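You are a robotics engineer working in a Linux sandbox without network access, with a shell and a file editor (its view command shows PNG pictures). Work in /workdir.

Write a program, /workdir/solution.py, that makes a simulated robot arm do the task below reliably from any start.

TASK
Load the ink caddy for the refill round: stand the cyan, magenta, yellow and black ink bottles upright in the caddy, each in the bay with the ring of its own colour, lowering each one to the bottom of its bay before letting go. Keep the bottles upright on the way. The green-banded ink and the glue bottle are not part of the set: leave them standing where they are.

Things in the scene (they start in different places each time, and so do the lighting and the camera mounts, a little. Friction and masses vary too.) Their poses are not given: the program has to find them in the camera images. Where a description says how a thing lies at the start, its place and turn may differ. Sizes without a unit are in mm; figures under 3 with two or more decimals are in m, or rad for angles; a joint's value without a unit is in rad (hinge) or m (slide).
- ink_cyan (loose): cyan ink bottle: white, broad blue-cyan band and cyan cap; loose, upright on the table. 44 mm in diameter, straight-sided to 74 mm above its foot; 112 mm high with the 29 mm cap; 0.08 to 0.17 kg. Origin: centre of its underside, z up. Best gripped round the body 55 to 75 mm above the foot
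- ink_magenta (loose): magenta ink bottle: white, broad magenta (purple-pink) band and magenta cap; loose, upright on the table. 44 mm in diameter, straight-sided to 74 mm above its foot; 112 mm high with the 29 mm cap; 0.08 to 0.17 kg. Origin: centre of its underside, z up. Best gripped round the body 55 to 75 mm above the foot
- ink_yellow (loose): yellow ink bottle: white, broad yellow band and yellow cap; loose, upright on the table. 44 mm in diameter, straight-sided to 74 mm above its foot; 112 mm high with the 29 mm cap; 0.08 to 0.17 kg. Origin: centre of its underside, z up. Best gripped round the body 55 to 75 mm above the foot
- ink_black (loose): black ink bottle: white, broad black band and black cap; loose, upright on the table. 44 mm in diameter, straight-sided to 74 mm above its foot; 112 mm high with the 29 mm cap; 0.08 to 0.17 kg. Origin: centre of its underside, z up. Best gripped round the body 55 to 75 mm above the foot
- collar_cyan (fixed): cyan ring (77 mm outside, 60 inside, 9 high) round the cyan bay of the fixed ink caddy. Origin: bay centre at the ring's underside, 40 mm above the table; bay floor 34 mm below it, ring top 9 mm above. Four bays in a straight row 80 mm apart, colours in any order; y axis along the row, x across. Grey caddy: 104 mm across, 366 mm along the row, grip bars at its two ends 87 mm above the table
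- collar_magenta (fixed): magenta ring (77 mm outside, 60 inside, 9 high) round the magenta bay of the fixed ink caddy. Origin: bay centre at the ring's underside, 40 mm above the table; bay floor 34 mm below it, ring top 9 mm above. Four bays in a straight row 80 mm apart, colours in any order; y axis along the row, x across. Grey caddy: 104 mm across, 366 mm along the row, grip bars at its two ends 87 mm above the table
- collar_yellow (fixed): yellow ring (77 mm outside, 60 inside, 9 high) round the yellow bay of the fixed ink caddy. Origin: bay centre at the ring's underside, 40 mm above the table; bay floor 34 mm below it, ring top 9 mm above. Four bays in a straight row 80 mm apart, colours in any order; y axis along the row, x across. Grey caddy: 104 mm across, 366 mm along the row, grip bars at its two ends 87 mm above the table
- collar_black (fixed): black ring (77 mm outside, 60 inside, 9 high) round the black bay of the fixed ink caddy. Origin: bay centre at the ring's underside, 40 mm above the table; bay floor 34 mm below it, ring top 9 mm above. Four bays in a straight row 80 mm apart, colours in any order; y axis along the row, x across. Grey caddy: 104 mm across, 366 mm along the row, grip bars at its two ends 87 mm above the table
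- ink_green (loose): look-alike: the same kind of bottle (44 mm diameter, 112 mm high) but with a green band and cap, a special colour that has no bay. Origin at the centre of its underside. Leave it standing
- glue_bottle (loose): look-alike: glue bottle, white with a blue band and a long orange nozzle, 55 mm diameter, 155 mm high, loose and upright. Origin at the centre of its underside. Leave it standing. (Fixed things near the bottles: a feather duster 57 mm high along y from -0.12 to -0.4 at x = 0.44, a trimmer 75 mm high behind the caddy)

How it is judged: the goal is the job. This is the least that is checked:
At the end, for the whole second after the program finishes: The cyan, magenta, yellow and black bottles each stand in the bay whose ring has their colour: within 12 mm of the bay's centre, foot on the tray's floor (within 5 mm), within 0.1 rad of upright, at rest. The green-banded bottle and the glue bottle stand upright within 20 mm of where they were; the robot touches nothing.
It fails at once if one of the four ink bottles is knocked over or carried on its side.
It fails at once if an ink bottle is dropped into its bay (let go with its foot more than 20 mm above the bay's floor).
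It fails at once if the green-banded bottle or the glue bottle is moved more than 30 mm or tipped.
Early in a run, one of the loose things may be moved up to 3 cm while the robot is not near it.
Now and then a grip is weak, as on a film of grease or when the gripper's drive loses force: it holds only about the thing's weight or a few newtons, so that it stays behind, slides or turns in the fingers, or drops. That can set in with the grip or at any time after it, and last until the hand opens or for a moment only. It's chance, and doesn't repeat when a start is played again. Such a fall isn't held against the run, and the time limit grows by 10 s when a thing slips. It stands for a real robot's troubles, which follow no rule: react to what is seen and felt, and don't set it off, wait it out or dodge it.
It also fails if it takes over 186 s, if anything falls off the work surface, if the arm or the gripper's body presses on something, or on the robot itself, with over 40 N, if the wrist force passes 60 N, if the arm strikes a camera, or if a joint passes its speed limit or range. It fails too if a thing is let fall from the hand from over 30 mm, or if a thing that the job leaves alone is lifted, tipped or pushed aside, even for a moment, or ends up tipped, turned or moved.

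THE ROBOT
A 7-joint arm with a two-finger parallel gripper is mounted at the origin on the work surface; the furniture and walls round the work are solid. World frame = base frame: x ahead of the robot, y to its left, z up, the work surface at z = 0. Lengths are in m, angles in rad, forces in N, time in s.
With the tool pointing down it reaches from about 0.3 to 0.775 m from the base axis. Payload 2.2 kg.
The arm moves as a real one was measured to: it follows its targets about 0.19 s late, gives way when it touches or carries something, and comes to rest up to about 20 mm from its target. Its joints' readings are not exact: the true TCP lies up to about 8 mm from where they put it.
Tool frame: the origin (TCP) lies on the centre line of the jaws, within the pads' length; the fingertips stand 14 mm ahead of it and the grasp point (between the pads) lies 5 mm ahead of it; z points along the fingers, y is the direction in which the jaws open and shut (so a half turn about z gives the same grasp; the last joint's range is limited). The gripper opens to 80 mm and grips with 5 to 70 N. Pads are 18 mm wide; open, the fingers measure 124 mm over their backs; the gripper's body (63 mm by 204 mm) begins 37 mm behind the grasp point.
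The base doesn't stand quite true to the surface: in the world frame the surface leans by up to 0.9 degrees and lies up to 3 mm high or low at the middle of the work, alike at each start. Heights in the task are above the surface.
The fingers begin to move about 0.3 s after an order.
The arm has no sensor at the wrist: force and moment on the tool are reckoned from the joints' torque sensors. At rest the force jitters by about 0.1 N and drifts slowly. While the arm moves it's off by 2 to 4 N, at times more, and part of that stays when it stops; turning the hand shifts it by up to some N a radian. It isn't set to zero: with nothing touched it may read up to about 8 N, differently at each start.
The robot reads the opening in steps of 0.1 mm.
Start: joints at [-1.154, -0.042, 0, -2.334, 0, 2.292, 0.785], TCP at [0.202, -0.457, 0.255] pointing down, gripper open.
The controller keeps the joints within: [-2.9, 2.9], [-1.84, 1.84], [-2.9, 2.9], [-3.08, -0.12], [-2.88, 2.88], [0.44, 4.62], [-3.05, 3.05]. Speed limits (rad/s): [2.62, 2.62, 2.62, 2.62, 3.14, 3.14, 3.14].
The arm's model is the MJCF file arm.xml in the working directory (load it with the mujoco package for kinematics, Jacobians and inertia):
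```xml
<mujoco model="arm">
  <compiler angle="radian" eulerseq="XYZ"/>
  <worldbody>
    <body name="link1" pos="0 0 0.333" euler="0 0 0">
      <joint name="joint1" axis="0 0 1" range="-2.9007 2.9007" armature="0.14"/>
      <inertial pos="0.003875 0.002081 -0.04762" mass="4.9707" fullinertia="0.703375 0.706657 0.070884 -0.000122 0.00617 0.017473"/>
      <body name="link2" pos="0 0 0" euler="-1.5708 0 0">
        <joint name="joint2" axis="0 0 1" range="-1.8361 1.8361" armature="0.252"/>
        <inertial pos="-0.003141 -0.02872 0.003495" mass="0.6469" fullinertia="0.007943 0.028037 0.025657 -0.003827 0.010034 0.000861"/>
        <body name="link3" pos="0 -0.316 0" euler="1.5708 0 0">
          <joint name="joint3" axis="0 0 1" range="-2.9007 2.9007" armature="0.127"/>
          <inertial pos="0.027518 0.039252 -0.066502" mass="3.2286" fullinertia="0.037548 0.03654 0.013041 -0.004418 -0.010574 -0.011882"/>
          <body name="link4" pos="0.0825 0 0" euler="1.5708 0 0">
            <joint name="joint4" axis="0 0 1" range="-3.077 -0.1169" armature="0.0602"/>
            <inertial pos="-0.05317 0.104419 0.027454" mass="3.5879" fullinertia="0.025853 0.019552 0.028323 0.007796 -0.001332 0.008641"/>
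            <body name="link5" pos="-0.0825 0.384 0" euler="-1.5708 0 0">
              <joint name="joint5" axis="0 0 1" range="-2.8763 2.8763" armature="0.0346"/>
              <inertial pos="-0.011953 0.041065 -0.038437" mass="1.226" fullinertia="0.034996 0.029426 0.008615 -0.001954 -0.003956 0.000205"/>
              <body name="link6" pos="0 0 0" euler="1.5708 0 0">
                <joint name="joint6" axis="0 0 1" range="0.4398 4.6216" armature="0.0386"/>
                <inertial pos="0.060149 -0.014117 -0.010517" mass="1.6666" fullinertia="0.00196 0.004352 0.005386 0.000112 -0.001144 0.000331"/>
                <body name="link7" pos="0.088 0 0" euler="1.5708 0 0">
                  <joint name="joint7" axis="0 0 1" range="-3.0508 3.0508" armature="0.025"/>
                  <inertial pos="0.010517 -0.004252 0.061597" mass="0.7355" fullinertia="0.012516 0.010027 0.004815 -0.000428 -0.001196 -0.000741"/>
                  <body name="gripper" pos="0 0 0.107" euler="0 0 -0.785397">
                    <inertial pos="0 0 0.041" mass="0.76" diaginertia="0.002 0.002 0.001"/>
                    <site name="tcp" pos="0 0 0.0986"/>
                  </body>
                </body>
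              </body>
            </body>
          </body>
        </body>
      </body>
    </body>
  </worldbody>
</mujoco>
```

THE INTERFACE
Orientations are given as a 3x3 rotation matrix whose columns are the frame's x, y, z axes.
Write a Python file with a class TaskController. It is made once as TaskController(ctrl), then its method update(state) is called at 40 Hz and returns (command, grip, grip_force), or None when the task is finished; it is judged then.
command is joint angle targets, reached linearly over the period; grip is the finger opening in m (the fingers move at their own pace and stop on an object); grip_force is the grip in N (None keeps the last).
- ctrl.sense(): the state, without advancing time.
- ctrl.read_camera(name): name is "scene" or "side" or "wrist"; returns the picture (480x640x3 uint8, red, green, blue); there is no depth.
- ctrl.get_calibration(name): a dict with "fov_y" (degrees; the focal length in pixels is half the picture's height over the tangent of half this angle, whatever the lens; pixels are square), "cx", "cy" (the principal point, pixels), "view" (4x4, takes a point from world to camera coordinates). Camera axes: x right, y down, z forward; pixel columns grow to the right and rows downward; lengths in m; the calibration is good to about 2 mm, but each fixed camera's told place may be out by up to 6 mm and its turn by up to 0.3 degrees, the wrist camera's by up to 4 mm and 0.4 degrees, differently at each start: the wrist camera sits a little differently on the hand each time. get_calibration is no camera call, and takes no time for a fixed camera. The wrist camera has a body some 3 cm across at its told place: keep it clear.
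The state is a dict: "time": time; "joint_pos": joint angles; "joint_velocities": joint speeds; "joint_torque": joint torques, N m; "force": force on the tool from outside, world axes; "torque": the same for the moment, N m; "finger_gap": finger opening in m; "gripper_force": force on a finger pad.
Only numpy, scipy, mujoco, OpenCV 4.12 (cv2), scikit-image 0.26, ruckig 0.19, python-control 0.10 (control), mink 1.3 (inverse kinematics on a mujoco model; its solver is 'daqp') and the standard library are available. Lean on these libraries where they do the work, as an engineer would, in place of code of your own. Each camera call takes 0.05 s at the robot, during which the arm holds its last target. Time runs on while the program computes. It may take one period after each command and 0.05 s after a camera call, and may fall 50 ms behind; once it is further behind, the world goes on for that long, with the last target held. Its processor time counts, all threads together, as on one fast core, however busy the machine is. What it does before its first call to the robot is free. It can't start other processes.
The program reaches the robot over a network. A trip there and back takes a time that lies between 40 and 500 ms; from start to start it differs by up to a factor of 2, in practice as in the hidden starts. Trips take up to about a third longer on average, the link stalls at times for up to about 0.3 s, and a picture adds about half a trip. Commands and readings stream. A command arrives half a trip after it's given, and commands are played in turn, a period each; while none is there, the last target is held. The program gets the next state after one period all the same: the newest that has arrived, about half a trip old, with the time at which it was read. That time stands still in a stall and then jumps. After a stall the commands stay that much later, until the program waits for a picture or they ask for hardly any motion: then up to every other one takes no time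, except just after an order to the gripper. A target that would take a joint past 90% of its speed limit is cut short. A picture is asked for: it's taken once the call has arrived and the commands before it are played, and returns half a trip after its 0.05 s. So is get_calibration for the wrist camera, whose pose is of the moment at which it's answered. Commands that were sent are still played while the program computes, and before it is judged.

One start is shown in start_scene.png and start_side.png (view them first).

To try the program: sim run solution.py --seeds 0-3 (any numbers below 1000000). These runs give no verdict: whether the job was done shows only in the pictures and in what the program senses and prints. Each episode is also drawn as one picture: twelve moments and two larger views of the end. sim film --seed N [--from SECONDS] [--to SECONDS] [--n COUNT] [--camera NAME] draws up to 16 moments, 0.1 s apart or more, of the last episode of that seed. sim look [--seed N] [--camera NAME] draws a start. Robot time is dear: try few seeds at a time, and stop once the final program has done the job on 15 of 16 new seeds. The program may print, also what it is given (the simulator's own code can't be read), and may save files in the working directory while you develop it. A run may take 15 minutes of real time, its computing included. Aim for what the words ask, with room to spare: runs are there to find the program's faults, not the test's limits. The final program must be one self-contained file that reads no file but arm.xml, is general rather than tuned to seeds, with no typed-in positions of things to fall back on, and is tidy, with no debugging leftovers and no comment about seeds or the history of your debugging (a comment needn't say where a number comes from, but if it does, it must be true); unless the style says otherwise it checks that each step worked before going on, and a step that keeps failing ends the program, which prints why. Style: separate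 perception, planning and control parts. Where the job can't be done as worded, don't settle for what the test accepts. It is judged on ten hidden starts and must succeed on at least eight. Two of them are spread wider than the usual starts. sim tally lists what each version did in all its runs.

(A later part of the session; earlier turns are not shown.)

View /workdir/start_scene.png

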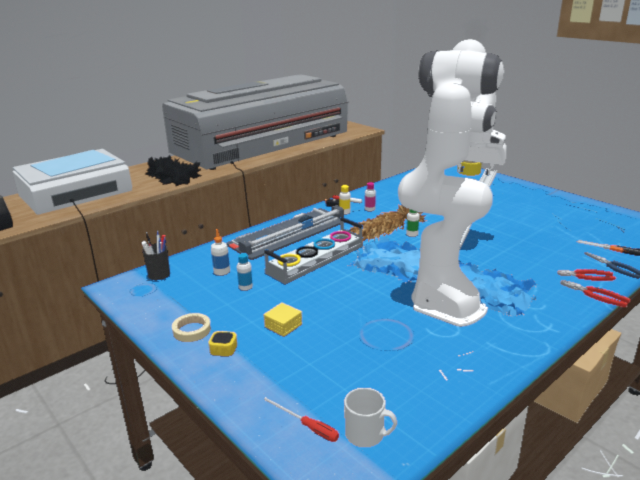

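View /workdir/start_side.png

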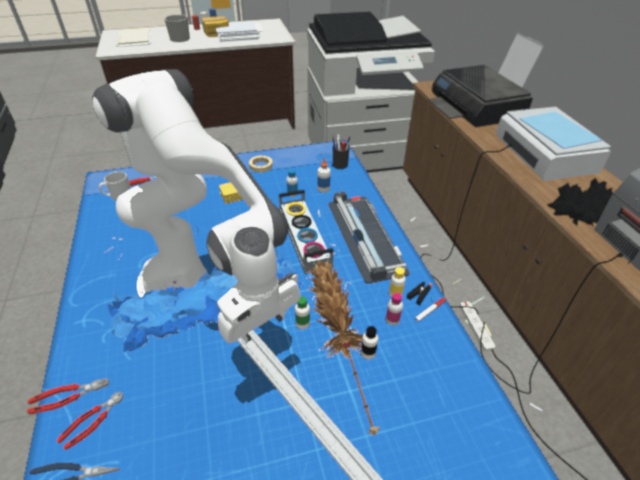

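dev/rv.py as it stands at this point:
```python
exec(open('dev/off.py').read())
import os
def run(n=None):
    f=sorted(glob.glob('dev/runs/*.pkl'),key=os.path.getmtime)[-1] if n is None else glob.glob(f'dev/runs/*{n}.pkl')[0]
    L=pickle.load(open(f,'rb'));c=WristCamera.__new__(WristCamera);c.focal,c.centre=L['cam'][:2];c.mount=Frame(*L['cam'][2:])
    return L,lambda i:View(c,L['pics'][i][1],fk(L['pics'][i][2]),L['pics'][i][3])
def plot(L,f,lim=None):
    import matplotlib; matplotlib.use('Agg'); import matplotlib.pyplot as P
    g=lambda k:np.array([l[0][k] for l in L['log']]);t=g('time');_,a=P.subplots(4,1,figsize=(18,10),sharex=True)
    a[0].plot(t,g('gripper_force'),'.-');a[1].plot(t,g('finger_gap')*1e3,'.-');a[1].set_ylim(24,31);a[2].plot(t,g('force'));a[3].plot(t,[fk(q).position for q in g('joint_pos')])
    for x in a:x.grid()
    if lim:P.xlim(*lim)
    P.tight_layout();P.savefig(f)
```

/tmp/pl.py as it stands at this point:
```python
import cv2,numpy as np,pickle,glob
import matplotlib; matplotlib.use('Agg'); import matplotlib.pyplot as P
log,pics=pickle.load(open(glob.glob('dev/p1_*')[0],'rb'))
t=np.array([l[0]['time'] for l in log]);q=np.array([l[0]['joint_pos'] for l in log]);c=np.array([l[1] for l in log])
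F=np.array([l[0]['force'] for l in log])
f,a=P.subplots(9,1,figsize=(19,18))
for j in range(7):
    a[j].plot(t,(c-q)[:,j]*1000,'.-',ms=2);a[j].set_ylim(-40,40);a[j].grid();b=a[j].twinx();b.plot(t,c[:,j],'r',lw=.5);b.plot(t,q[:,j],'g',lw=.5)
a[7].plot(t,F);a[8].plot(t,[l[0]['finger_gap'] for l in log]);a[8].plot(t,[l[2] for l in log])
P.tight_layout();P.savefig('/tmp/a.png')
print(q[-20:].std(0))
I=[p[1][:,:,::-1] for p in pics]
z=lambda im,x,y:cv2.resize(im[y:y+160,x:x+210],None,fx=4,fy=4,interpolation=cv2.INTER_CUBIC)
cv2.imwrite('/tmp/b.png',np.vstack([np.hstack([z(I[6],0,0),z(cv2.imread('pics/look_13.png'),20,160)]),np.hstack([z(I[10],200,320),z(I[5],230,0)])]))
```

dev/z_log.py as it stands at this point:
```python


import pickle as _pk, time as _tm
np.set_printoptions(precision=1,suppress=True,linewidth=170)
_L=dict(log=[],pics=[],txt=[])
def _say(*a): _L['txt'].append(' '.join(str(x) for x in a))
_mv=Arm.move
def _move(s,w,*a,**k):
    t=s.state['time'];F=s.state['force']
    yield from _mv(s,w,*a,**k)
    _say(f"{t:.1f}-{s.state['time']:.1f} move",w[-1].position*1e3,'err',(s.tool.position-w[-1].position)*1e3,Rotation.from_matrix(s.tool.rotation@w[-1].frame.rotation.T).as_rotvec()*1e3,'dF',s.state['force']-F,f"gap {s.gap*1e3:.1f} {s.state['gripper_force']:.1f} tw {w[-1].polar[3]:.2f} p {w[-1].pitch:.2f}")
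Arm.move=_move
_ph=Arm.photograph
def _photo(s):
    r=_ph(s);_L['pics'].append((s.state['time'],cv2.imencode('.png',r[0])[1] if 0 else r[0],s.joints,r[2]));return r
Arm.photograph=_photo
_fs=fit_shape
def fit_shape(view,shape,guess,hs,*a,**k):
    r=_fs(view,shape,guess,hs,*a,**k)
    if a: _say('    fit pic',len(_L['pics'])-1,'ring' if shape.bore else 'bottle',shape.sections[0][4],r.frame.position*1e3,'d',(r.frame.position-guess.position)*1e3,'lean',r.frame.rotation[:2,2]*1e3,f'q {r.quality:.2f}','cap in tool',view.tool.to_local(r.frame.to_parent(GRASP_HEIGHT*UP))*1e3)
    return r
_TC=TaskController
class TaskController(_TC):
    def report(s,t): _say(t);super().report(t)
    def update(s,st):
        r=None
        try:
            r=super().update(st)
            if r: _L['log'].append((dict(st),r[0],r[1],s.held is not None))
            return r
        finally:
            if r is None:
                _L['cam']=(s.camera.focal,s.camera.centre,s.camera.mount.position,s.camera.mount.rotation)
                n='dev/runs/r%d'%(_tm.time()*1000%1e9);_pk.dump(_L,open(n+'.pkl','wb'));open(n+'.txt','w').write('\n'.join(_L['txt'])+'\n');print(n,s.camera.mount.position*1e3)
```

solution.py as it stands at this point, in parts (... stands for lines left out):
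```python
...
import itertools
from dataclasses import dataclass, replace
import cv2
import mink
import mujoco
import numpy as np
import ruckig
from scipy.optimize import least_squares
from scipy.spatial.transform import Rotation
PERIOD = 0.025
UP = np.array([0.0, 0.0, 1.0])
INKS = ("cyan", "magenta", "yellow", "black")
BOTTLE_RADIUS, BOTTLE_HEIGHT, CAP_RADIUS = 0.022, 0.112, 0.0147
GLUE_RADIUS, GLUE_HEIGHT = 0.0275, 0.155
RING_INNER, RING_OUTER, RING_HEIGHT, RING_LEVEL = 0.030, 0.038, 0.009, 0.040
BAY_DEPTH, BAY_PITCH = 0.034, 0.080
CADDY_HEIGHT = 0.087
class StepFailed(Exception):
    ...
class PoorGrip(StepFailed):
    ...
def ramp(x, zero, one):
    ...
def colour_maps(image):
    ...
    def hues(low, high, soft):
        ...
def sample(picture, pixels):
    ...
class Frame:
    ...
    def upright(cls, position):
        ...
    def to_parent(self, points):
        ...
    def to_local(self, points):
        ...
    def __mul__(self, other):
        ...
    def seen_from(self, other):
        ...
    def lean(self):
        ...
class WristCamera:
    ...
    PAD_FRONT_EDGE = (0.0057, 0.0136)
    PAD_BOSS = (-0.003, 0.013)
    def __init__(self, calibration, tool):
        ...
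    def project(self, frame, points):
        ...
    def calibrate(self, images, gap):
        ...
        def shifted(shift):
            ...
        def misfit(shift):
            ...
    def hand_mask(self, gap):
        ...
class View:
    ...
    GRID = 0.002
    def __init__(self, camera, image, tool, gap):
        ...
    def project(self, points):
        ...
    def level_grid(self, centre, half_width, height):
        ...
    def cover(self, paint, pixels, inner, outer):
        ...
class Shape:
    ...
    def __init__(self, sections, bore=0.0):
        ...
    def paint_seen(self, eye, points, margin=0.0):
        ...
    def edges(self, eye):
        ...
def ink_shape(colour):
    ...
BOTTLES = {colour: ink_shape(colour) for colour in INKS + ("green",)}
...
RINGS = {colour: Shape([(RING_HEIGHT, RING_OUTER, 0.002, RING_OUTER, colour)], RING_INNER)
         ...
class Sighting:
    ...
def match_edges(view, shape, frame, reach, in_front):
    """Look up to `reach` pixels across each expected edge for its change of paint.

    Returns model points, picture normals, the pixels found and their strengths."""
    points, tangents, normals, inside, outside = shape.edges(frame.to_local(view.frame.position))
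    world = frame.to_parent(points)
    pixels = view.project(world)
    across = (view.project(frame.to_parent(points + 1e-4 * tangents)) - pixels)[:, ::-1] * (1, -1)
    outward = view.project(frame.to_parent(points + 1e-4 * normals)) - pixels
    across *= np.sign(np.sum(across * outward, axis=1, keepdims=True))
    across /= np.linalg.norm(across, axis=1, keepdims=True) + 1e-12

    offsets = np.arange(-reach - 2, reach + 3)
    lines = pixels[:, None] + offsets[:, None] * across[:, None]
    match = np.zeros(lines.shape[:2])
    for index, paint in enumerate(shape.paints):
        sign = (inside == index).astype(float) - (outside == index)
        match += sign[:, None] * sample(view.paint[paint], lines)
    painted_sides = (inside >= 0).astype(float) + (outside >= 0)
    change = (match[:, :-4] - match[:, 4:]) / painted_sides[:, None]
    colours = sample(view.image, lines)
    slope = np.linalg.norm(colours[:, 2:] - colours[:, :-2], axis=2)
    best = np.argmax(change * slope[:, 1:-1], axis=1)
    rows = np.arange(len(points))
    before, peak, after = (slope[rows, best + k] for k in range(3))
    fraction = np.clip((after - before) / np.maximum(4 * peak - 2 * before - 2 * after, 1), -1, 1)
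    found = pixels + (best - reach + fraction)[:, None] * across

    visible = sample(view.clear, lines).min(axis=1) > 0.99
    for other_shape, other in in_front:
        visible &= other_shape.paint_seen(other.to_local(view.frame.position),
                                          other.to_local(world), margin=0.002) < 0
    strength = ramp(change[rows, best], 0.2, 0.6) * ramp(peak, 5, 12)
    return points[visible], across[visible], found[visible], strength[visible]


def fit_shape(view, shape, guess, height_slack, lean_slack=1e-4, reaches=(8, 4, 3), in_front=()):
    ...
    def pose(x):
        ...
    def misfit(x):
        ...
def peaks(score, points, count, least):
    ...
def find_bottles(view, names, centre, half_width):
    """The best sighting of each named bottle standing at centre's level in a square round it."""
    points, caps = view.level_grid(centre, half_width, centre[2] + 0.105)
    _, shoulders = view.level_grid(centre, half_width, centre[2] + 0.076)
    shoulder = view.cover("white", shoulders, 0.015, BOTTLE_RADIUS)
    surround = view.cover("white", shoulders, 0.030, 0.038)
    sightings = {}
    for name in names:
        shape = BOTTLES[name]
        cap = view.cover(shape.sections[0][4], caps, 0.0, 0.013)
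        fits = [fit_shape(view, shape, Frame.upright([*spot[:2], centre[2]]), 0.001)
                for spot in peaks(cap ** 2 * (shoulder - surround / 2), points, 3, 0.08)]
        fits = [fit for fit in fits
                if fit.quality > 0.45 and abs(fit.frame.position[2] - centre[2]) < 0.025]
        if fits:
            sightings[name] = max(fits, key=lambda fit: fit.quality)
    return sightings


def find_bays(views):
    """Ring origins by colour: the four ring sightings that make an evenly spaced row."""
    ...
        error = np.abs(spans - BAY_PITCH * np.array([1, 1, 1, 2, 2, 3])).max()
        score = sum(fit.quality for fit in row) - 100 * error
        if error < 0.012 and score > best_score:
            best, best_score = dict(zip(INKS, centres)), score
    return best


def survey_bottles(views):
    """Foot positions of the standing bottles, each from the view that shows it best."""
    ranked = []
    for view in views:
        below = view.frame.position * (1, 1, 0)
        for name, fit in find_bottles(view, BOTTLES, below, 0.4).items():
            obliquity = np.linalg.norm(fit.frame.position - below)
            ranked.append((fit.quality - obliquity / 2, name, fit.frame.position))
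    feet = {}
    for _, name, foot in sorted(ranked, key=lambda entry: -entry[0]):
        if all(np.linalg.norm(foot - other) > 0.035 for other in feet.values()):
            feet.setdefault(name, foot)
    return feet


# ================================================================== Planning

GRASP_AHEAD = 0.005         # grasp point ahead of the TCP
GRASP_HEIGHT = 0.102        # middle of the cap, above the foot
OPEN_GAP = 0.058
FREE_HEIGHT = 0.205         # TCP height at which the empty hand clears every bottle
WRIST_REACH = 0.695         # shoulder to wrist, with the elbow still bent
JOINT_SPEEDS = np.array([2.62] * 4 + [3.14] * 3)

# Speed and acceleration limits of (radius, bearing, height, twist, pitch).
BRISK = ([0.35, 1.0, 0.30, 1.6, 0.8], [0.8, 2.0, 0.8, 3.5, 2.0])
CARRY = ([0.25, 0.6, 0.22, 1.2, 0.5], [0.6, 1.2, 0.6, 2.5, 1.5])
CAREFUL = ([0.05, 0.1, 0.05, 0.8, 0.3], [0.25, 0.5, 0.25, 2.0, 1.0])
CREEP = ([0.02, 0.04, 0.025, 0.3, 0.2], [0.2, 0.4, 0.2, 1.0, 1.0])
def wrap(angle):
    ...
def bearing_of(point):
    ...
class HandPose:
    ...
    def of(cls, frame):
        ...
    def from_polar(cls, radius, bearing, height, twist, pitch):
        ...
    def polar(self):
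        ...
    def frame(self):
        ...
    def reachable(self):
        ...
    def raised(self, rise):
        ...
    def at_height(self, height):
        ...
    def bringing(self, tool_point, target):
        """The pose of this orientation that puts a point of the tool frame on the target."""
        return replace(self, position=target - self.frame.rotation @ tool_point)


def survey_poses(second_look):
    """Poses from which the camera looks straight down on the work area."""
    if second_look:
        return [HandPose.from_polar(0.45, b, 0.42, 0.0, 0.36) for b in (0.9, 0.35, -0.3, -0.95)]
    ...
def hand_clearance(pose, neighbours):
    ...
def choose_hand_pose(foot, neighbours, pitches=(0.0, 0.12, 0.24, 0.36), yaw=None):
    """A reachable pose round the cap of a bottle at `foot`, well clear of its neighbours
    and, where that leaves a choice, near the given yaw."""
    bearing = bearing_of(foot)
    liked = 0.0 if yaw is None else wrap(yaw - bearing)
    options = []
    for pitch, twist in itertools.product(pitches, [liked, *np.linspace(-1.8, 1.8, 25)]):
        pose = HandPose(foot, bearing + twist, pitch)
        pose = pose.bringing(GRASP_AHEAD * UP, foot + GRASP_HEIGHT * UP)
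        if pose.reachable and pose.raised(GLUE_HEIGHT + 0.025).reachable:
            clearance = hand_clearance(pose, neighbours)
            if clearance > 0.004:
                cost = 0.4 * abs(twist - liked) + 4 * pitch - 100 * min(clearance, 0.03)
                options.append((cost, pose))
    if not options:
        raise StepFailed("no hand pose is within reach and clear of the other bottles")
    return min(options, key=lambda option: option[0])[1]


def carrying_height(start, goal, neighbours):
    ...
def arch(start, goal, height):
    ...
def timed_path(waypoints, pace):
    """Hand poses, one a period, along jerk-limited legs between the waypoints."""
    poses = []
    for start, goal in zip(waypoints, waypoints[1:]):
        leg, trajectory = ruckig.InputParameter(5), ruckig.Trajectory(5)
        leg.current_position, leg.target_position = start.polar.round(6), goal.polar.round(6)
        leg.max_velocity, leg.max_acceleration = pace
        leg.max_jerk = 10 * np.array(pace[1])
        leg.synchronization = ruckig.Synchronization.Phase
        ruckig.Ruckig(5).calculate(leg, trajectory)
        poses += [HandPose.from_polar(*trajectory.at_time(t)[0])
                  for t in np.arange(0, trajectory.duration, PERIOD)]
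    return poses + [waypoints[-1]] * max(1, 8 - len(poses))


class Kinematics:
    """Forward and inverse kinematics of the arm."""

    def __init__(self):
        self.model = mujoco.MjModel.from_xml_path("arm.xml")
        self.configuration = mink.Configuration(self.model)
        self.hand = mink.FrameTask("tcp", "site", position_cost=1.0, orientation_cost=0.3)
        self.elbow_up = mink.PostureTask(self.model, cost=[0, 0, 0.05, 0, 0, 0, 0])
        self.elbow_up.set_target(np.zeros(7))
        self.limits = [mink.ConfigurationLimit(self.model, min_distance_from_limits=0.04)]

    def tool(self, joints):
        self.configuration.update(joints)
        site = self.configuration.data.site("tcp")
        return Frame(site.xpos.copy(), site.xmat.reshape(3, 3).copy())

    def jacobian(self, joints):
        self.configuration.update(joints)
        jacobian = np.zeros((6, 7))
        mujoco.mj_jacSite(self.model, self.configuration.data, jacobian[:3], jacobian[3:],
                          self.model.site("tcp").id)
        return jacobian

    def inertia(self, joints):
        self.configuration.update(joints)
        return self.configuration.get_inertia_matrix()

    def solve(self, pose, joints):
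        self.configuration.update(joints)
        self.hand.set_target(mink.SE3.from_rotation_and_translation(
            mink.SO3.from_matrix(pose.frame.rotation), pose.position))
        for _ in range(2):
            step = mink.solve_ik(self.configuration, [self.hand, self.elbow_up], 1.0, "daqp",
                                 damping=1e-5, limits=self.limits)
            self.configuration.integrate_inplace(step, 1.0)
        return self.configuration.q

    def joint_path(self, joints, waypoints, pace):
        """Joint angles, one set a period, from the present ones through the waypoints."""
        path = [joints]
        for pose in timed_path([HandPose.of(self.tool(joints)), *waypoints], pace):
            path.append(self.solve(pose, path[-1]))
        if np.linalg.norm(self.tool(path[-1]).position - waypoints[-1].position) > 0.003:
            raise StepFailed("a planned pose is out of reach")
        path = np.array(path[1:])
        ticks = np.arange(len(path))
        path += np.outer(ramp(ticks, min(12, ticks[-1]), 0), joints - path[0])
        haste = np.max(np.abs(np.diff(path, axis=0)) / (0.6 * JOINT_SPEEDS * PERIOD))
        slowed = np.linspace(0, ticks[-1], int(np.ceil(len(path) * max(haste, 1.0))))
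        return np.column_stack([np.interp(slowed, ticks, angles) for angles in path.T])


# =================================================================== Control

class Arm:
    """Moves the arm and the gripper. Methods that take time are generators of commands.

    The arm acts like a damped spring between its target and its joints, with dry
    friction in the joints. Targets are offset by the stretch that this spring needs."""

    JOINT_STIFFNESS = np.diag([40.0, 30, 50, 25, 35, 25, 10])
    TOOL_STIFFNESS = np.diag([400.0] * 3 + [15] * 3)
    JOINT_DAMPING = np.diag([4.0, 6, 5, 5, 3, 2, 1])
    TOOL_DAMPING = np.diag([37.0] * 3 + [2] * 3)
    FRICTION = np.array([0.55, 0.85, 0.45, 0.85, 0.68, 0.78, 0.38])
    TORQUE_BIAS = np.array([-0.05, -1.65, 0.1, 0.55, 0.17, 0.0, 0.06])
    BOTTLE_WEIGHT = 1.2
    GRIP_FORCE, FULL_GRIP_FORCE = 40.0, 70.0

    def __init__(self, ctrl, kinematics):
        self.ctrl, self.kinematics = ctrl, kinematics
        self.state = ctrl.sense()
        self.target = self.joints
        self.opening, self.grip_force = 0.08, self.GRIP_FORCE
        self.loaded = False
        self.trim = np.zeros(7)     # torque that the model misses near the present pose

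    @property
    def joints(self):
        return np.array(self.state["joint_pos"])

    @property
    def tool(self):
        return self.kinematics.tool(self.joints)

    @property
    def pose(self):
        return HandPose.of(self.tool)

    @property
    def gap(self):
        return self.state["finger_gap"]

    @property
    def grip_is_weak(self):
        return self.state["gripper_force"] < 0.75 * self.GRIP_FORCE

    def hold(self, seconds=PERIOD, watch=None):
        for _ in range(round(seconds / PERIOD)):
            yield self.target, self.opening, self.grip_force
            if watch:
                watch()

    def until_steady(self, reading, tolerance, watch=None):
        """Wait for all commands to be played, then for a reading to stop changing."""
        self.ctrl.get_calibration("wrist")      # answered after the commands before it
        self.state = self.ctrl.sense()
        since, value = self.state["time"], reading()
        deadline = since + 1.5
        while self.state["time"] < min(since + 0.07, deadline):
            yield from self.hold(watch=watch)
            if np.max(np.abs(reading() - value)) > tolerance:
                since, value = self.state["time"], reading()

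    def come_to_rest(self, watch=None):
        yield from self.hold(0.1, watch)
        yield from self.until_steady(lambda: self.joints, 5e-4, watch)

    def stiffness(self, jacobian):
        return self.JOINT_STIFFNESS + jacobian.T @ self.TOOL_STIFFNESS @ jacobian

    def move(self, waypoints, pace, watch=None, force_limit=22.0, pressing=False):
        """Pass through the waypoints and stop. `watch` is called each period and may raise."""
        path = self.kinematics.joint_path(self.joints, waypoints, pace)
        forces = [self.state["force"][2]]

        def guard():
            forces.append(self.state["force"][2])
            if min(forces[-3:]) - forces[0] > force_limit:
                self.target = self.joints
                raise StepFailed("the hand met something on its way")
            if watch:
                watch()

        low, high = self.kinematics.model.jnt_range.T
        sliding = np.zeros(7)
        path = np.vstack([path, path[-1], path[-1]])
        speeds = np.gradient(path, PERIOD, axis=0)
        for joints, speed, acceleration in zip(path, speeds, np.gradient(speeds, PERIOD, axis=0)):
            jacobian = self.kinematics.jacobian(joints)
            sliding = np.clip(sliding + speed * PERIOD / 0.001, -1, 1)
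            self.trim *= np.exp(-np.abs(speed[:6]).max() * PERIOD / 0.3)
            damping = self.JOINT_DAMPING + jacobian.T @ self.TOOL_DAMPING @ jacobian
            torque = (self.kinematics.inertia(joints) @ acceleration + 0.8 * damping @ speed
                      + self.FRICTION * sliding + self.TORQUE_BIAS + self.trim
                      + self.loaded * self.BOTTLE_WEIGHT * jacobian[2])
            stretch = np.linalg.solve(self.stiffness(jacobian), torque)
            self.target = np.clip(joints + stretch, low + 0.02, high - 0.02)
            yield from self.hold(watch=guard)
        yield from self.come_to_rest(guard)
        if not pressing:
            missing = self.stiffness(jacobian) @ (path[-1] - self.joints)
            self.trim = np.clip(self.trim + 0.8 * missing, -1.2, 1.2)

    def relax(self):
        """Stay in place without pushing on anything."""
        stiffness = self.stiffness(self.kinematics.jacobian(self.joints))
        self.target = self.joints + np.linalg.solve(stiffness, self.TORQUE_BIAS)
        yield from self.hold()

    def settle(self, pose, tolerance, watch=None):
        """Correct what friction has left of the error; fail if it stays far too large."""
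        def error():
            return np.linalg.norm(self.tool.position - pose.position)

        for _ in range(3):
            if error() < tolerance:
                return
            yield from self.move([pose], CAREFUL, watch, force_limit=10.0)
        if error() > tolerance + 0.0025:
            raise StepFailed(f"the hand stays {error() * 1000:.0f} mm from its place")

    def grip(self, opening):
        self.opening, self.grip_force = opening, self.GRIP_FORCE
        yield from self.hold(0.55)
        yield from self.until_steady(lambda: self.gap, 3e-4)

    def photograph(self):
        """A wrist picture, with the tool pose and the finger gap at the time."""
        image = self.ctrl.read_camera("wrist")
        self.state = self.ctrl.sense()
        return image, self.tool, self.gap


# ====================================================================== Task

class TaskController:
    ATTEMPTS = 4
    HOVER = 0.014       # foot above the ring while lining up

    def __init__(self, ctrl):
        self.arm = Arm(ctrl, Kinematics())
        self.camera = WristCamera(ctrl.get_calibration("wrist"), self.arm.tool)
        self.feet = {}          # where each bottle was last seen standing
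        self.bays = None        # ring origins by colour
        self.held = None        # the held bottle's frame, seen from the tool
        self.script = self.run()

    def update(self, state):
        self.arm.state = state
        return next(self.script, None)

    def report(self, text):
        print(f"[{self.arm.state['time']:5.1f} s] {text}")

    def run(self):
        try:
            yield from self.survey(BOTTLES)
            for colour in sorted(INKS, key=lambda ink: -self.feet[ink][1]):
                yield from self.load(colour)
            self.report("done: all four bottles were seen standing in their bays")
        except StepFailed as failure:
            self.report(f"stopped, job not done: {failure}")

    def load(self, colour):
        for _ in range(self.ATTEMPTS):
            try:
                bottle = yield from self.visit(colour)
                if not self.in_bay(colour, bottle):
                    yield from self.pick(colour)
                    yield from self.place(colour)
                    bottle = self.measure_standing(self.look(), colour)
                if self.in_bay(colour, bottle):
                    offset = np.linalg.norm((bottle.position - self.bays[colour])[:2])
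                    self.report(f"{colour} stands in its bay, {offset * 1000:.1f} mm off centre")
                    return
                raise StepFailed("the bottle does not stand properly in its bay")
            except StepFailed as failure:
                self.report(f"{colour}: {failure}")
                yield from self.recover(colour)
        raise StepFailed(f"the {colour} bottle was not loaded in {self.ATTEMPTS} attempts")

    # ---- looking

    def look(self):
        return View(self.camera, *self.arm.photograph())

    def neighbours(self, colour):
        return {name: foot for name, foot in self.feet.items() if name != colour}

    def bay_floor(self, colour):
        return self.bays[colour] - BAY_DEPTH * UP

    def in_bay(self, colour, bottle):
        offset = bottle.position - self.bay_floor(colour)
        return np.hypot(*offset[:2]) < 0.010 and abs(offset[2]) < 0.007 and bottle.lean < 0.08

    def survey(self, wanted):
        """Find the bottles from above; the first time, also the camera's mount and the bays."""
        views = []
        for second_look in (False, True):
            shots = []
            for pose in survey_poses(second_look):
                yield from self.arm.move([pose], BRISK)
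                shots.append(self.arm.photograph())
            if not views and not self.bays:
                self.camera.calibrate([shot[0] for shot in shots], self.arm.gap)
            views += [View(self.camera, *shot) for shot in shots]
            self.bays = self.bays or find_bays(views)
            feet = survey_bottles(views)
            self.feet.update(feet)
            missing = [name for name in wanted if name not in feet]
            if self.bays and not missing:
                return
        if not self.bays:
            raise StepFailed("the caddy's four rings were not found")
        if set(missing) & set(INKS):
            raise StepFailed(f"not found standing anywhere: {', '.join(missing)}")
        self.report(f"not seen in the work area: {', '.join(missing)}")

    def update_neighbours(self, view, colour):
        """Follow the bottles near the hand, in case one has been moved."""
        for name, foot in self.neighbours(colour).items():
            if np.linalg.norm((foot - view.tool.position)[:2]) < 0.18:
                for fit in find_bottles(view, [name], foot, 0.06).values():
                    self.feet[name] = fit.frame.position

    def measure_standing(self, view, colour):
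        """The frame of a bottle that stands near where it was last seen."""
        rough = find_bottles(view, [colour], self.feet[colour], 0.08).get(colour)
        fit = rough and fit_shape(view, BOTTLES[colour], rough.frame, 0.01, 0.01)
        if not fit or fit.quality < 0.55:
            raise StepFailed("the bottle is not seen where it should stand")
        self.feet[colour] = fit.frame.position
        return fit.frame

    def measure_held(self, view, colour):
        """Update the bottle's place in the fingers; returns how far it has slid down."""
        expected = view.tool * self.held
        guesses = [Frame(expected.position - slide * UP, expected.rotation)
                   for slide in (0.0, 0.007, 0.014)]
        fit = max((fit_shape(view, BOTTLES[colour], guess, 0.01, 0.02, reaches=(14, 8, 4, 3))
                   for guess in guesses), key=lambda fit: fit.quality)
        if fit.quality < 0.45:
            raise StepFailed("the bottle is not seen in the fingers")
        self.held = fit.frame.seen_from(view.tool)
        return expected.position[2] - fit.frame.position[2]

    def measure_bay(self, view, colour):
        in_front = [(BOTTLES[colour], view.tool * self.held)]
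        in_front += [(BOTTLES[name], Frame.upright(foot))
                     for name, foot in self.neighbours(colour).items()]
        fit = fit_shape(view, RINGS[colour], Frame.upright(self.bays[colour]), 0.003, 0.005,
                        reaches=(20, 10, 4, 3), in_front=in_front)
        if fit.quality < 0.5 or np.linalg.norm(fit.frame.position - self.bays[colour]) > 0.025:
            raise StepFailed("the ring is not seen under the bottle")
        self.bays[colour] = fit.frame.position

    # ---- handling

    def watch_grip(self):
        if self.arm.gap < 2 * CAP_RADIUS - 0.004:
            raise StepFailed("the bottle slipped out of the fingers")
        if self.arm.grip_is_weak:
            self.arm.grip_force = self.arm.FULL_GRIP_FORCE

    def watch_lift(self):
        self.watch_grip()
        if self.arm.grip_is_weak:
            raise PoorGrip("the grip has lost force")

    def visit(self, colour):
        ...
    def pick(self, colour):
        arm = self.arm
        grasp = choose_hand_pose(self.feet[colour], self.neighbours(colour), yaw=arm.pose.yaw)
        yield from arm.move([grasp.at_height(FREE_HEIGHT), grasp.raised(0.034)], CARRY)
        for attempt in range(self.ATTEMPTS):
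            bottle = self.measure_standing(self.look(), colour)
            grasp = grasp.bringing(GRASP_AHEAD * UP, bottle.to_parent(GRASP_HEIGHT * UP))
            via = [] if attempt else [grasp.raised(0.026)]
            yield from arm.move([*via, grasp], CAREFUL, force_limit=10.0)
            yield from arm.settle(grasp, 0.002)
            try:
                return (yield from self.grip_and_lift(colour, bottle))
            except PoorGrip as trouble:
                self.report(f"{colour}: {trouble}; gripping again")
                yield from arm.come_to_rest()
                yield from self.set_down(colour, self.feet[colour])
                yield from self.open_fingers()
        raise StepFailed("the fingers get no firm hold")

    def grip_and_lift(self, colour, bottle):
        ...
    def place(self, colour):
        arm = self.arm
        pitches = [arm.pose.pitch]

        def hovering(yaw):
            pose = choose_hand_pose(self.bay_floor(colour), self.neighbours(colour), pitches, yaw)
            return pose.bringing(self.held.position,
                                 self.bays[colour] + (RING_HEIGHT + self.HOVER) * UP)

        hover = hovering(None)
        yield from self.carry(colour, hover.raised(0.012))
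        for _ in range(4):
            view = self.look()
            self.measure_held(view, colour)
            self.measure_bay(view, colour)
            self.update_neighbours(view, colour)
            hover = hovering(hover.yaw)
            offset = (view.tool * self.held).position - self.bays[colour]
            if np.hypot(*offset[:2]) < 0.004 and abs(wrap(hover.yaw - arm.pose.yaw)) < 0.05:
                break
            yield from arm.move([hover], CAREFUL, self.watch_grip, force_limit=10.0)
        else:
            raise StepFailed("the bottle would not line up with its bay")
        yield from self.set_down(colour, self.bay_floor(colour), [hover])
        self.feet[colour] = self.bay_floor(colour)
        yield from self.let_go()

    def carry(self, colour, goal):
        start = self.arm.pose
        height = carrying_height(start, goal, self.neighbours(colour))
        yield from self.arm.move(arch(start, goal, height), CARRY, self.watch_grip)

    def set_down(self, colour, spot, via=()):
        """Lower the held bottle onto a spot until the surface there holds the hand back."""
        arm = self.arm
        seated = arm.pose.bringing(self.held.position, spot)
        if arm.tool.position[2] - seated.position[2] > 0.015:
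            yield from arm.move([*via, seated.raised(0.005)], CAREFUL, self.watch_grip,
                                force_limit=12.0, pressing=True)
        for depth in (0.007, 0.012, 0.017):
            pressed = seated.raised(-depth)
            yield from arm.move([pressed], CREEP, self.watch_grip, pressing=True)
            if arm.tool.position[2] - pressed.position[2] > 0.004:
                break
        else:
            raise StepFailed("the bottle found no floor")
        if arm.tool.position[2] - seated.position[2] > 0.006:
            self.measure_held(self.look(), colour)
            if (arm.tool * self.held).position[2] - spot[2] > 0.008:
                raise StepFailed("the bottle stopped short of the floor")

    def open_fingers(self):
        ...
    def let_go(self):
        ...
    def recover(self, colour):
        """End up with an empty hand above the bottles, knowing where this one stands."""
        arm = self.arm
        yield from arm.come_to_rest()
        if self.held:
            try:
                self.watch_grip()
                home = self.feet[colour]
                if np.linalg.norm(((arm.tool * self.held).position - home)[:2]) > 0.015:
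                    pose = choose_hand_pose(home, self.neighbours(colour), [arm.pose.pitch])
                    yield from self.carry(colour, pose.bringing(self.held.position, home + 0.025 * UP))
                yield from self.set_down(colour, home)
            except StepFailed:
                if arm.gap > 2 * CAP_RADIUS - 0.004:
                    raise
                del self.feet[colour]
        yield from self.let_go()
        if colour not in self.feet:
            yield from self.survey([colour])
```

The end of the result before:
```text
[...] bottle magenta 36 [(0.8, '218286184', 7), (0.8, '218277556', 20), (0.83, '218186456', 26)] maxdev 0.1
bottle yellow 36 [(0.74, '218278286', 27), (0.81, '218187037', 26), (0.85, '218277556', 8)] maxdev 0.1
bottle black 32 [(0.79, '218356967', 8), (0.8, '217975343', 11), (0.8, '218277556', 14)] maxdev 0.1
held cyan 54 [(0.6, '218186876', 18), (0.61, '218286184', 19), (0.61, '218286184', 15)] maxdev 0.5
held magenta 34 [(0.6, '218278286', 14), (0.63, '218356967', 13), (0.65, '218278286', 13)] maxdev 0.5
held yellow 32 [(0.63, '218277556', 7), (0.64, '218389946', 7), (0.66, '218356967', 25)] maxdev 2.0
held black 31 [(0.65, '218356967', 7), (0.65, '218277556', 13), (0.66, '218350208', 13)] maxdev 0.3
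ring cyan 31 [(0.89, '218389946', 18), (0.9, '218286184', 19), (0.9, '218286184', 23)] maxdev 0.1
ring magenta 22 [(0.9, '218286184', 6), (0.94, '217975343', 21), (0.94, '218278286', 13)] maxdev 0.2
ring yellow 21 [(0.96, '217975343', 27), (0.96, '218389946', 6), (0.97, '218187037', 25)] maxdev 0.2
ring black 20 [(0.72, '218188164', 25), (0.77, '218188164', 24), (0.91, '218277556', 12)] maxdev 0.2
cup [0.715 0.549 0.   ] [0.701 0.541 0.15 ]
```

```bash
cd /workdir; python3 - <<'E'
exec(open('dev/ed.py').read())
ed('b','ramp(change[rows, best], 0.2, 0.6)','ramp(change[rows, best], 0.15, 0.45)',
'fit_shape(view, shape, Frame.upright([*spot[:2], centre[2]]), 0.001)','fit_shape(view, shape, Frame.upright([*spot[:2], centre[2]]), 0.001, lean_slack=0.005)')
E
cat > /tmp/fp.py <<'E'
exec(open('dev/rv.py').read())
from multiprocessing import Pool
def one(f):
    n=f[-13:-4];L,V=run(n);W=[V(i) for i in range(3)];B=survey_bottles(W);T={k:[] for k in BOTTLES};F=[];global fit_shape
    fs=fit_shape
    def spy(v,sh,g,*a,**k):
        r=fs(v,sh,g,*a,**k);name=[x for x in BOTTLES if BOTTLES[x] is sh][0];cnt[name]=cnt.get(name,0)+1
        if name in B and np.linalg.norm(r.frame.position-B[name])<.04: T[name].append((round(r.quality,2),cnt[name]))
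        else: F.append((round(r.quality,2),name,str((r.frame.position*1e3).round())))
        return r
    fit_shape=spy
    for v in W: cnt={};find_bottles(v,BOTTLES,v.frame.position*(1,1,0),.4)
    fit_shape=fs
    return n,{k:max(x,default=None) for k,x in T.items()},sorted(F)[-2:]
with Pool(4) as P:
    for r in P.map(one,sorted(glob.glob('dev/runs/*.pkl'))):print(*r)
L,V=run(218286184);sheet([V(i).image[...,::-1].astype(np.uint8) for i in range(3)],'/tmp/a.png',3)
E
OMP_NUM_THREADS=1 python3 /tmp/fp.py
```

View /tmp/a.png

```text
217975343 {'cyan': (0.82, 1), 'magenta': (0.94, 2), 'yellow': (0.99, 1), 'black': (0.99, 3), 'green': (0.95, 1), 'glue': (0.95, 1)} [(0.3, 'black', '[633. 217.   0.]'), (0.37, 'yellow', '[484. 201.  72.]')]
218186456 {'cyan': (0.8, 1), 'magenta': (0.91, 1), 'yellow': (1.0, 1), 'black': (0.98, 1), 'green': (0.98, 1), 'glue': (0.93, 1)} [(0.3, 'magenta', '[463. 293.  -0.]'), (0.46, 'yellow', '[464. 149.  86.]')]
218186876 {'cyan': (0.67, 1), 'magenta': (0.93, 1), 'yellow': (0.99, 2), 'black': (0.88, 1), 'green': (0.95, 1), 'glue': (0.95, 1)} [(0.27, 'black', '[448. 261.   0.]'), (0.28, 'black', '[629. 219.   0.]')]
218187037 {'cyan': (0.71, 1), 'magenta': (0.97, 1), 'yellow': (0.97, 1), 'black': (0.99, 1), 'green': (0.98, 1), 'glue': (0.93, 1)} [(0.21, 'magenta', '[431.  91.   0.]'), (0.27, 'magenta', '[401. 130.   1.]')]
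218188164 {'cyan': (0.81, 1), 'magenta': (0.91, 1), 'yellow': (0.98, 1), 'black': (0.94, 1), 'green': (0.97, 1), 'glue': (0.9, 1)} [(0.29, 'black', '[629. 217.   0.]'), (0.4, 'yellow', '[480. 292.   0.]')]
218277556 {'cyan': (0.71, 1), 'magenta': (0.83, 1), 'yellow': (0.97, 2), 'black': (1.0, 1), 'green': (0.98, 1), 'glue': (0.98, 1)} [(0.23, 'glue', '[ 402. -406.   -0.]'), (0.3, 'black', '[632. 216.   0.]')]
218277960 {'cyan': (0.88, 1), 'magenta': (0.94, 1), 'yellow': (0.99, 1), 'black': (1.0, 1), 'green': (1.0, 1), 'glue': (0.98, 1)} [(0.28, 'black', '[631. 219.   0.]'), (0.3, 'yellow', '[461. 219.  47.]')]
218278286 {'cyan': (1.0, 1), 'magenta': (0.98, 1), 'yellow': (0.97, 1), 'black': (0.98, 1), 'green': (0.98, 1), 'glue': (0.96, 1)} [(0.3, 'black', '[442. 211.   0.]'), (0.31, 'green', '[ 554. -275.   78.]')]
218286184 {'cyan': (0.76, 1), 'magenta': (0.73, 1), 'yellow': (0.93, 2), 'black': None, 'green': (0.92, 1), 'glue': (0.87, 1)} [(0.27, 'black', '[633. 218.   0.]'), (0.43, 'yellow', '[456. 173.  78.]')]
218347291 {'cyan': (0.84, 1), 'magenta': (0.96, 1), 'yellow': (0.99, 1), 'black': (0.98, 1), 'green': (0.94, 1), 'glue': (0.83, 1)} [(0.3, 'magenta', '[429. 217.  -0.]'), (0.42, 'yellow', '[495. -16.   0.]')]
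218350208 {'cyan': (0.73, 1), 'magenta': (0.94, 1), 'yellow': (0.99, 1), 'black': (0.99, 1), 'green': (0.99, 2), 'glue': (0.96, 1)} [(0.24, 'yellow', '[436. 225.   0.]'), (0.25, 'magenta', '[ 590. -366.    0.]')]
218356967 {'cyan': (0.85, 1), 'magenta': (0.96, 3), 'yellow': (0.99, 1), 'black': (0.99, 1), 'green': (1.0, 1), 'glue': (0.91, 1)} [(0.25, 'yellow', '[430. 284.   0.]'), (0.27, 'black', '[470.  81.   0.]')]
218389946 {'cyan': (0.67, 1), 'magenta': (0.97, 1), 'yellow': (0.83, 1), 'black': (0.98, 1), 'green': (0.92, 1), 'glue': (0.93, 1)} [(0.31, 'cyan', '[493.  -5.   0.]'), (0.4, 'magenta', '[502. 205.  79.]')]
```

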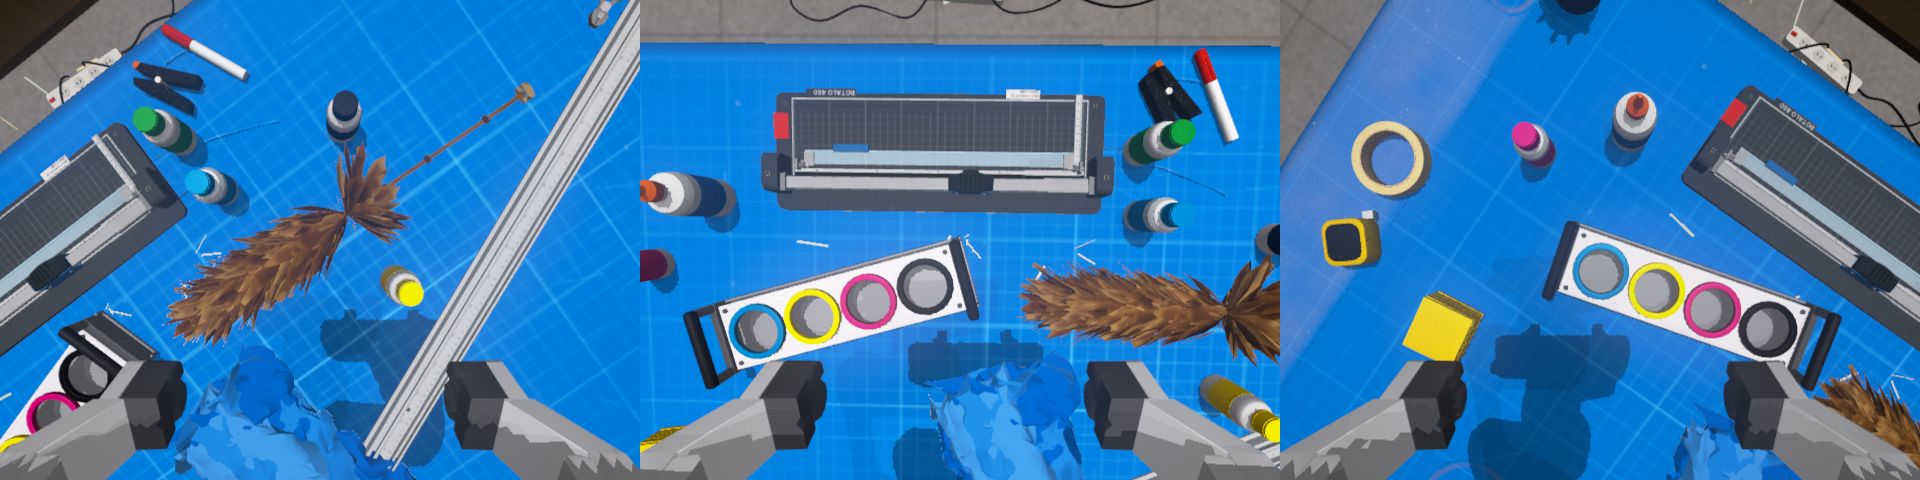

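```bash
cd /workdir; python3 - <<'E'
exec(open('dev/ed.py').read())
ed('b',('        shape = BOTTLES[name]\n','    return sightings'),'''        shape = BOTTLES[name]
        paint = shape.sections[0][4]
        cap = view.cover(paint, caps, 0.0, 0.013)
        contrast = np.maximum(cap - view.cover(paint, caps, 0.017, 0.021), 0)
        for spot in peaks(cap * contrast * (shoulder - surround / 2), points, 8, 0.015):
            guess = Frame.upright([*spot[:2], centre[2]])
            fit = fit_shape(view, shape, guess, height_slack=0.001, lean_slack=0.005)
            to_beat = sightings[name].quality if name in sightings else 0.52
            if fit.quality > to_beat and abs(fit.frame.position[2] - centre[2]) < 0.025:
                sightings[name] = fit
                if fit.quality > 0.7:
                    break
''',
('def survey_bottles','    feet = {}'),'''def survey_bottles(views, names, levels=(0.0,)):
    """Foot positions of the standing bottles, each from the view that shows it best."""
    ranked = []
    for view, level in itertools.product(views, levels):
        below = np.array([*view.frame.position[:2], level])
        for name, fit in find_bottles(view, names, below, 0.4).items():
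            obliquity = np.linalg.norm(fit.frame.position - below)
            ranked.append((fit.quality - obliquity / 2, name, fit.frame.position))
''')
ed('c','GRASP_HEIGHT = 0.102        # middle of the cap, above the foot','GRASP_HEIGHT = 0.104        # above the foot: on the cap, fingertips clear of the shoulder\nPAD_WIDTH = 0.018',
'''        return replace(self, position=target - self.frame.rotation @ tool_point)
''','''        return replace(self, position=target - self.frame.rotation @ tool_point)

    def round_cap(self, bottle):
        """The pose of this orientation that has the pads beside a bottle's cap."""
        height = GRASP_HEIGHT + PAD_WIDTH / 2 * np.sin(self.pitch)
        return self.bringing(GRASP_AHEAD * UP, bottle.to_parent(height * UP))
''',
('        pose = HandPose(foot,','        if pose.reachable'),'        pose = HandPose(foot, bearing + twist, pitch).round_cap(Frame.upright(foot))\n')
ed('d','GRIP_FORCE, FULL_GRIP_FORCE = 40.0, 70.0','GRIP_FORCE = 40.0',
'self.opening, self.grip_force = 0.08, self.GRIP_FORCE','self.opening = 0.08','self.opening, self.grip_force = opening, self.GRIP_FORCE','self.opening = opening','self.opening, self.grip_force','self.opening, self.GRIP_FORCE','0.75 * self.GRIP','0.85 * self.GRIP')
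ed('e','''        if self.arm.grip_is_weak:
            self.arm.grip_force = self.arm.FULL_GRIP_FORCE
''','',
'self.survey(BOTTLES)','self.survey(list(BOTTLES))',
'def survey(self, wanted):','def survey(self, wanted, levels=(0.0,)):','survey_bottles(views)','survey_bottles(views, wanted, levels)',
'self.survey([colour])','self.survey([colour], levels=(0.0, RING_LEVEL + RING_HEIGHT))',
'''        self.held = None        # the''','''        self.bays_seen_close = set()
        self.held = None        # the''',
('        if fit.quality < 0.5 or','    # ---- handling'),'''        shift = fit.frame.position - self.bays[colour]
        if fit.quality < 0.4 or np.linalg.norm(shift) > 0.025:
            raise StepFailed("the ring is not seen under the bottle")
        for name in INKS:       # the survey's error is much the same along the row
            if name == colour or name not in self.bays_seen_close:
                self.bays[name] = self.bays[name] + shift
        self.bays_seen_close.add(colour)

''',
'grasp = grasp.bringing(GRASP_AHEAD * UP, bottle.to_parent(GRASP_HEIGHT * UP))','grasp = grasp.round_cap(bottle)',
('    def carry(self','    def set_down'),'''    def carry(self, colour, goal, watch):
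        start = self.arm.pose
        height = carrying_height(start, goal, self.neighbours(colour))
        yield from self.arm.move(arch(start, goal, height), CARRY, watch)

''',
'''        hover = hovering(None)
        yield from self.carry(colour, hover.raised(0.012))
''','''        def watch_carry():
            """A grip that weakens while the bottle is still over its own spot sends it back down."""
            heading_for = arm.kinematics.tool(arm.target).position
            if np.linalg.norm((heading_for - self.feet[colour])[:2]) < 0.02:
                self.watch_lift()
            self.watch_grip()

        hover = hovering(None)
        yield from self.carry(colour, hover.raised(0.008), watch_carry)
''',
'''                    yield from self.carry(colour, pose.bringing(self.held.position, home + 0.025 * UP))
''','''                    above = pose.bringing(self.held.position, home + 0.025 * UP)
                    yield from self.carry(colour, above, self.watch_grip)
''',
'''                self.watch_grip()
                home''','''                self.watch_grip()
                self.measure_held(self.look(), colour)
                home''')
ed('z','def fit_shape(view,shape,guess,hs,*a,**k):\n    r=_fs(view,shape,guess,hs,*a,**k)','def fit_shape(view,shape,guess,*a,**k):\n    r=_fs(view,shape,guess,*a,**k)','    if a: _say','    if len(a)>1: _say')
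E
sed -i 's/survey_bottles(W)/survey_bottles(W,BOTTLES)/' /tmp/fp.py dev/reg.py; export OMP_NUM_THREADS=1; time python3 /tmp/fp.py; python3 dev/reg.py | tail -16
```

```text
217975343 {'cyan': (0.82, 1), 'magenta': (0.94, 1), 'yellow': (0.99, 1), 'black': (0.99, 1), 'green': (0.95, 1), 'glue': (0.95, 1)} [(0.29, 'yellow', '[434. 238.   0.]'), (0.32, 'cyan', '[500.  26.   0.]')]
218186456 {'cyan': (0.8, 1), 'magenta': (0.91, 1), 'yellow': (1.0, 1), 'black': (0.98, 1), 'green': (0.98, 1), 'glue': (0.93, 1)} [(0.39, 'magenta', '[434. 287.   0.]'), (0.39, 'magenta', '[468. 291.  -0.]')]
218186876 {'cyan': (0.68, 1), 'magenta': (0.92, 1), 'yellow': (0.99, 1), 'black': (0.88, 1), 'green': (0.95, 1), 'glue': (0.95, 1)} [(0.59, 'black', '[690. 350.  99.]'), (0.75, 'black', '[ 587. -263.    4.]')]
218187037 {'cyan': (0.72, 1), 'magenta': (0.97, 1), 'yellow': (0.97, 1), 'black': (0.99, 1), 'green': (0.98, 1), 'glue': (0.93, 1)} [(0.26, 'magenta', '[397. 130.  -0.]'), (0.41, 'glue', '[460. -88.   0.]')]
218188164 {'cyan': (0.81, 1), 'magenta': (0.91, 1), 'yellow': (0.98, 1), 'black': (0.94, 1), 'green': (0.97, 1), 'glue': (0.9, 1)} [(0.3, 'glue', '[476. -74.   0.]'), (0.33, 'black', '[487.  23.   0.]')]
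218277556 {'cyan': (0.72, 1), 'magenta': (0.83, 1), 'yellow': (0.97, 1), 'black': (1.0, 1), 'green': (0.98, 1), 'glue': (0.98, 1)} [(0.26, 'magenta', '[426.  49.   0.]'), (0.3, 'glue', '[473. -45.   0.]')]
218277960 {'cyan': (0.88, 1), 'magenta': (0.94, 1), 'yellow': (0.99, 1), 'black': (1.0, 1), 'green': (1.0, 1), 'glue': (0.98, 1)} [(0.31, 'black', '[484. -61.  -0.]'), (0.52, 'magenta', '[461.  -4.  -0.]')]
218278286 {'cyan': (1.0, 1), 'magenta': (0.98, 1), 'yellow': (0.97, 1), 'black': (0.98, 1), 'green': (0.98, 1), 'glue': (0.96, 1)} [(0.33, 'glue', '[ 483. -424.   -4.]'), (0.34, 'black', '[459. -52.  -0.]')]
218286184 {'cyan': (0.76, 1), 'magenta': (0.73, 1), 'yellow': (0.92, 1), 'black': (0.94, 1), 'green': (0.92, 1), 'glue': (0.87, 1)} [(0.34, 'black', '[485.  52.  -0.]'), (0.53, 'black', '[595. 295.  89.]')]
218347291 {'cyan': (0.84, 1), 'magenta': (0.96, 1), 'yellow': (0.99, 1), 'black': (0.98, 1), 'green': (0.94, 1), 'glue': (0.83, 1)} [(0.32, 'black', '[470.  72.  -0.]'), (0.4, 'black', '[433. 277.  -0.]')]
218350208 {'cyan': (0.73, 1), 'magenta': (0.94, 1), 'yellow': (0.99, 1), 'black': (0.99, 1), 'green': (0.99, 1), 'glue': (0.96, 1)} [(0.28, 'magenta', '[394. 174.   0.]'), (0.29, 'glue', '[456. -46.   0.]')]
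218356967 {'cyan': (0.84, 1), 'magenta': (0.96, 1), 'yellow': (0.99, 1), 'black': (0.99, 1), 'green': (1.0, 1), 'glue': (0.91, 1)} [(0.27, 'black', '[428. 112.   0.]'), (0.29, 'glue', '[457. -51.   0.]')]
218389946 {'cyan': (0.67, 1), 'magenta': (0.97, 1), 'yellow': (0.83, 1), 'black': (0.98, 1), 'green': (0.92, 1), 'glue': (0.93, 1)} [(0.29, 'cyan', '[494.  -5.   0.]'), (0.61, 'black', '[540. 329.   0.]')]
rough cyan 56 [(0.73, '218278286', 9), (0.76, '218286184', 20), (0.77, '218286184', 12)] maxdev 0.0
rough magenta 36 [(0.8, '218277556', 20), (0.83, '218277960', 28), (0.83, '218278286', 15)] maxdev 0.0
rough yellow 36 [(0.75, '218278286', 27), (0.81, '218187037', 26), (0.85, '218277556', 8)] maxdev 0.0
rough black 32 [(0.8, '218356967', 8), (0.81, '218277556', 14), (0.82, '218278286', 21)] maxdev 0.0
bottle cyan 56 [(0.74, '218278286', 9), (0.75, '218286184', 20), (0.77, '218286184', 16)] maxdev 0.9
bottle magenta 36 [(0.8, '218277556', 20), (0.83, '218389946', 14), (0.83, '218277960', 28)] maxdev 0.3
bottle yellow 36 [(0.75, '218278286', 27), (0.82, '218187037', 26), (0.85, '218277556', 8)] maxdev 0.1
bottle black 32 [(0.8, '218356967', 8), (0.82, '218278286', 21), (0.83, '218277556', 14)] maxdev 0.2
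held cyan 54 [(0.64, '218286184', 23), (0.65, '218186876', 18), (0.65, '218286184', 19)] maxdev 0.5
held magenta 34 [(0.61, '218278286', 14), (0.63, '218356967', 13), (0.65, '218278286', 13)] maxdev 0.5
held yellow 32 [(0.63, '218277556', 7), (0.64, '218389946', 7), (0.66, '218356967', 25)] maxdev 2.0
held black 31 [(0.65, '218356967', 7), (0.66, '218277556', 13), (0.67, '218350208', 13)] maxdev 0.3
ring cyan 31 [(0.93, '218286184', 15), (0.93, '218286184', 19), (0.93, '218286184', 23)] maxdev 0.2
ring magenta 22 [(0.9, '218286184', 6), (0.94, '217975343', 21), (0.94, '218278286', 13)] maxdev 0.2
ring yellow 21 [(0.96, '217975343', 27), (0.96, '218389946', 6), (0.97, '218187037', 25)] maxdev 0.2
ring black 20 [(0.79, '218188164', 25), (0.83, '218188164', 24), (1.0, '217975343', 9)] maxdev 0.2

real	0m9.716s
user	0m30.094s
sys	0m0.401s
```

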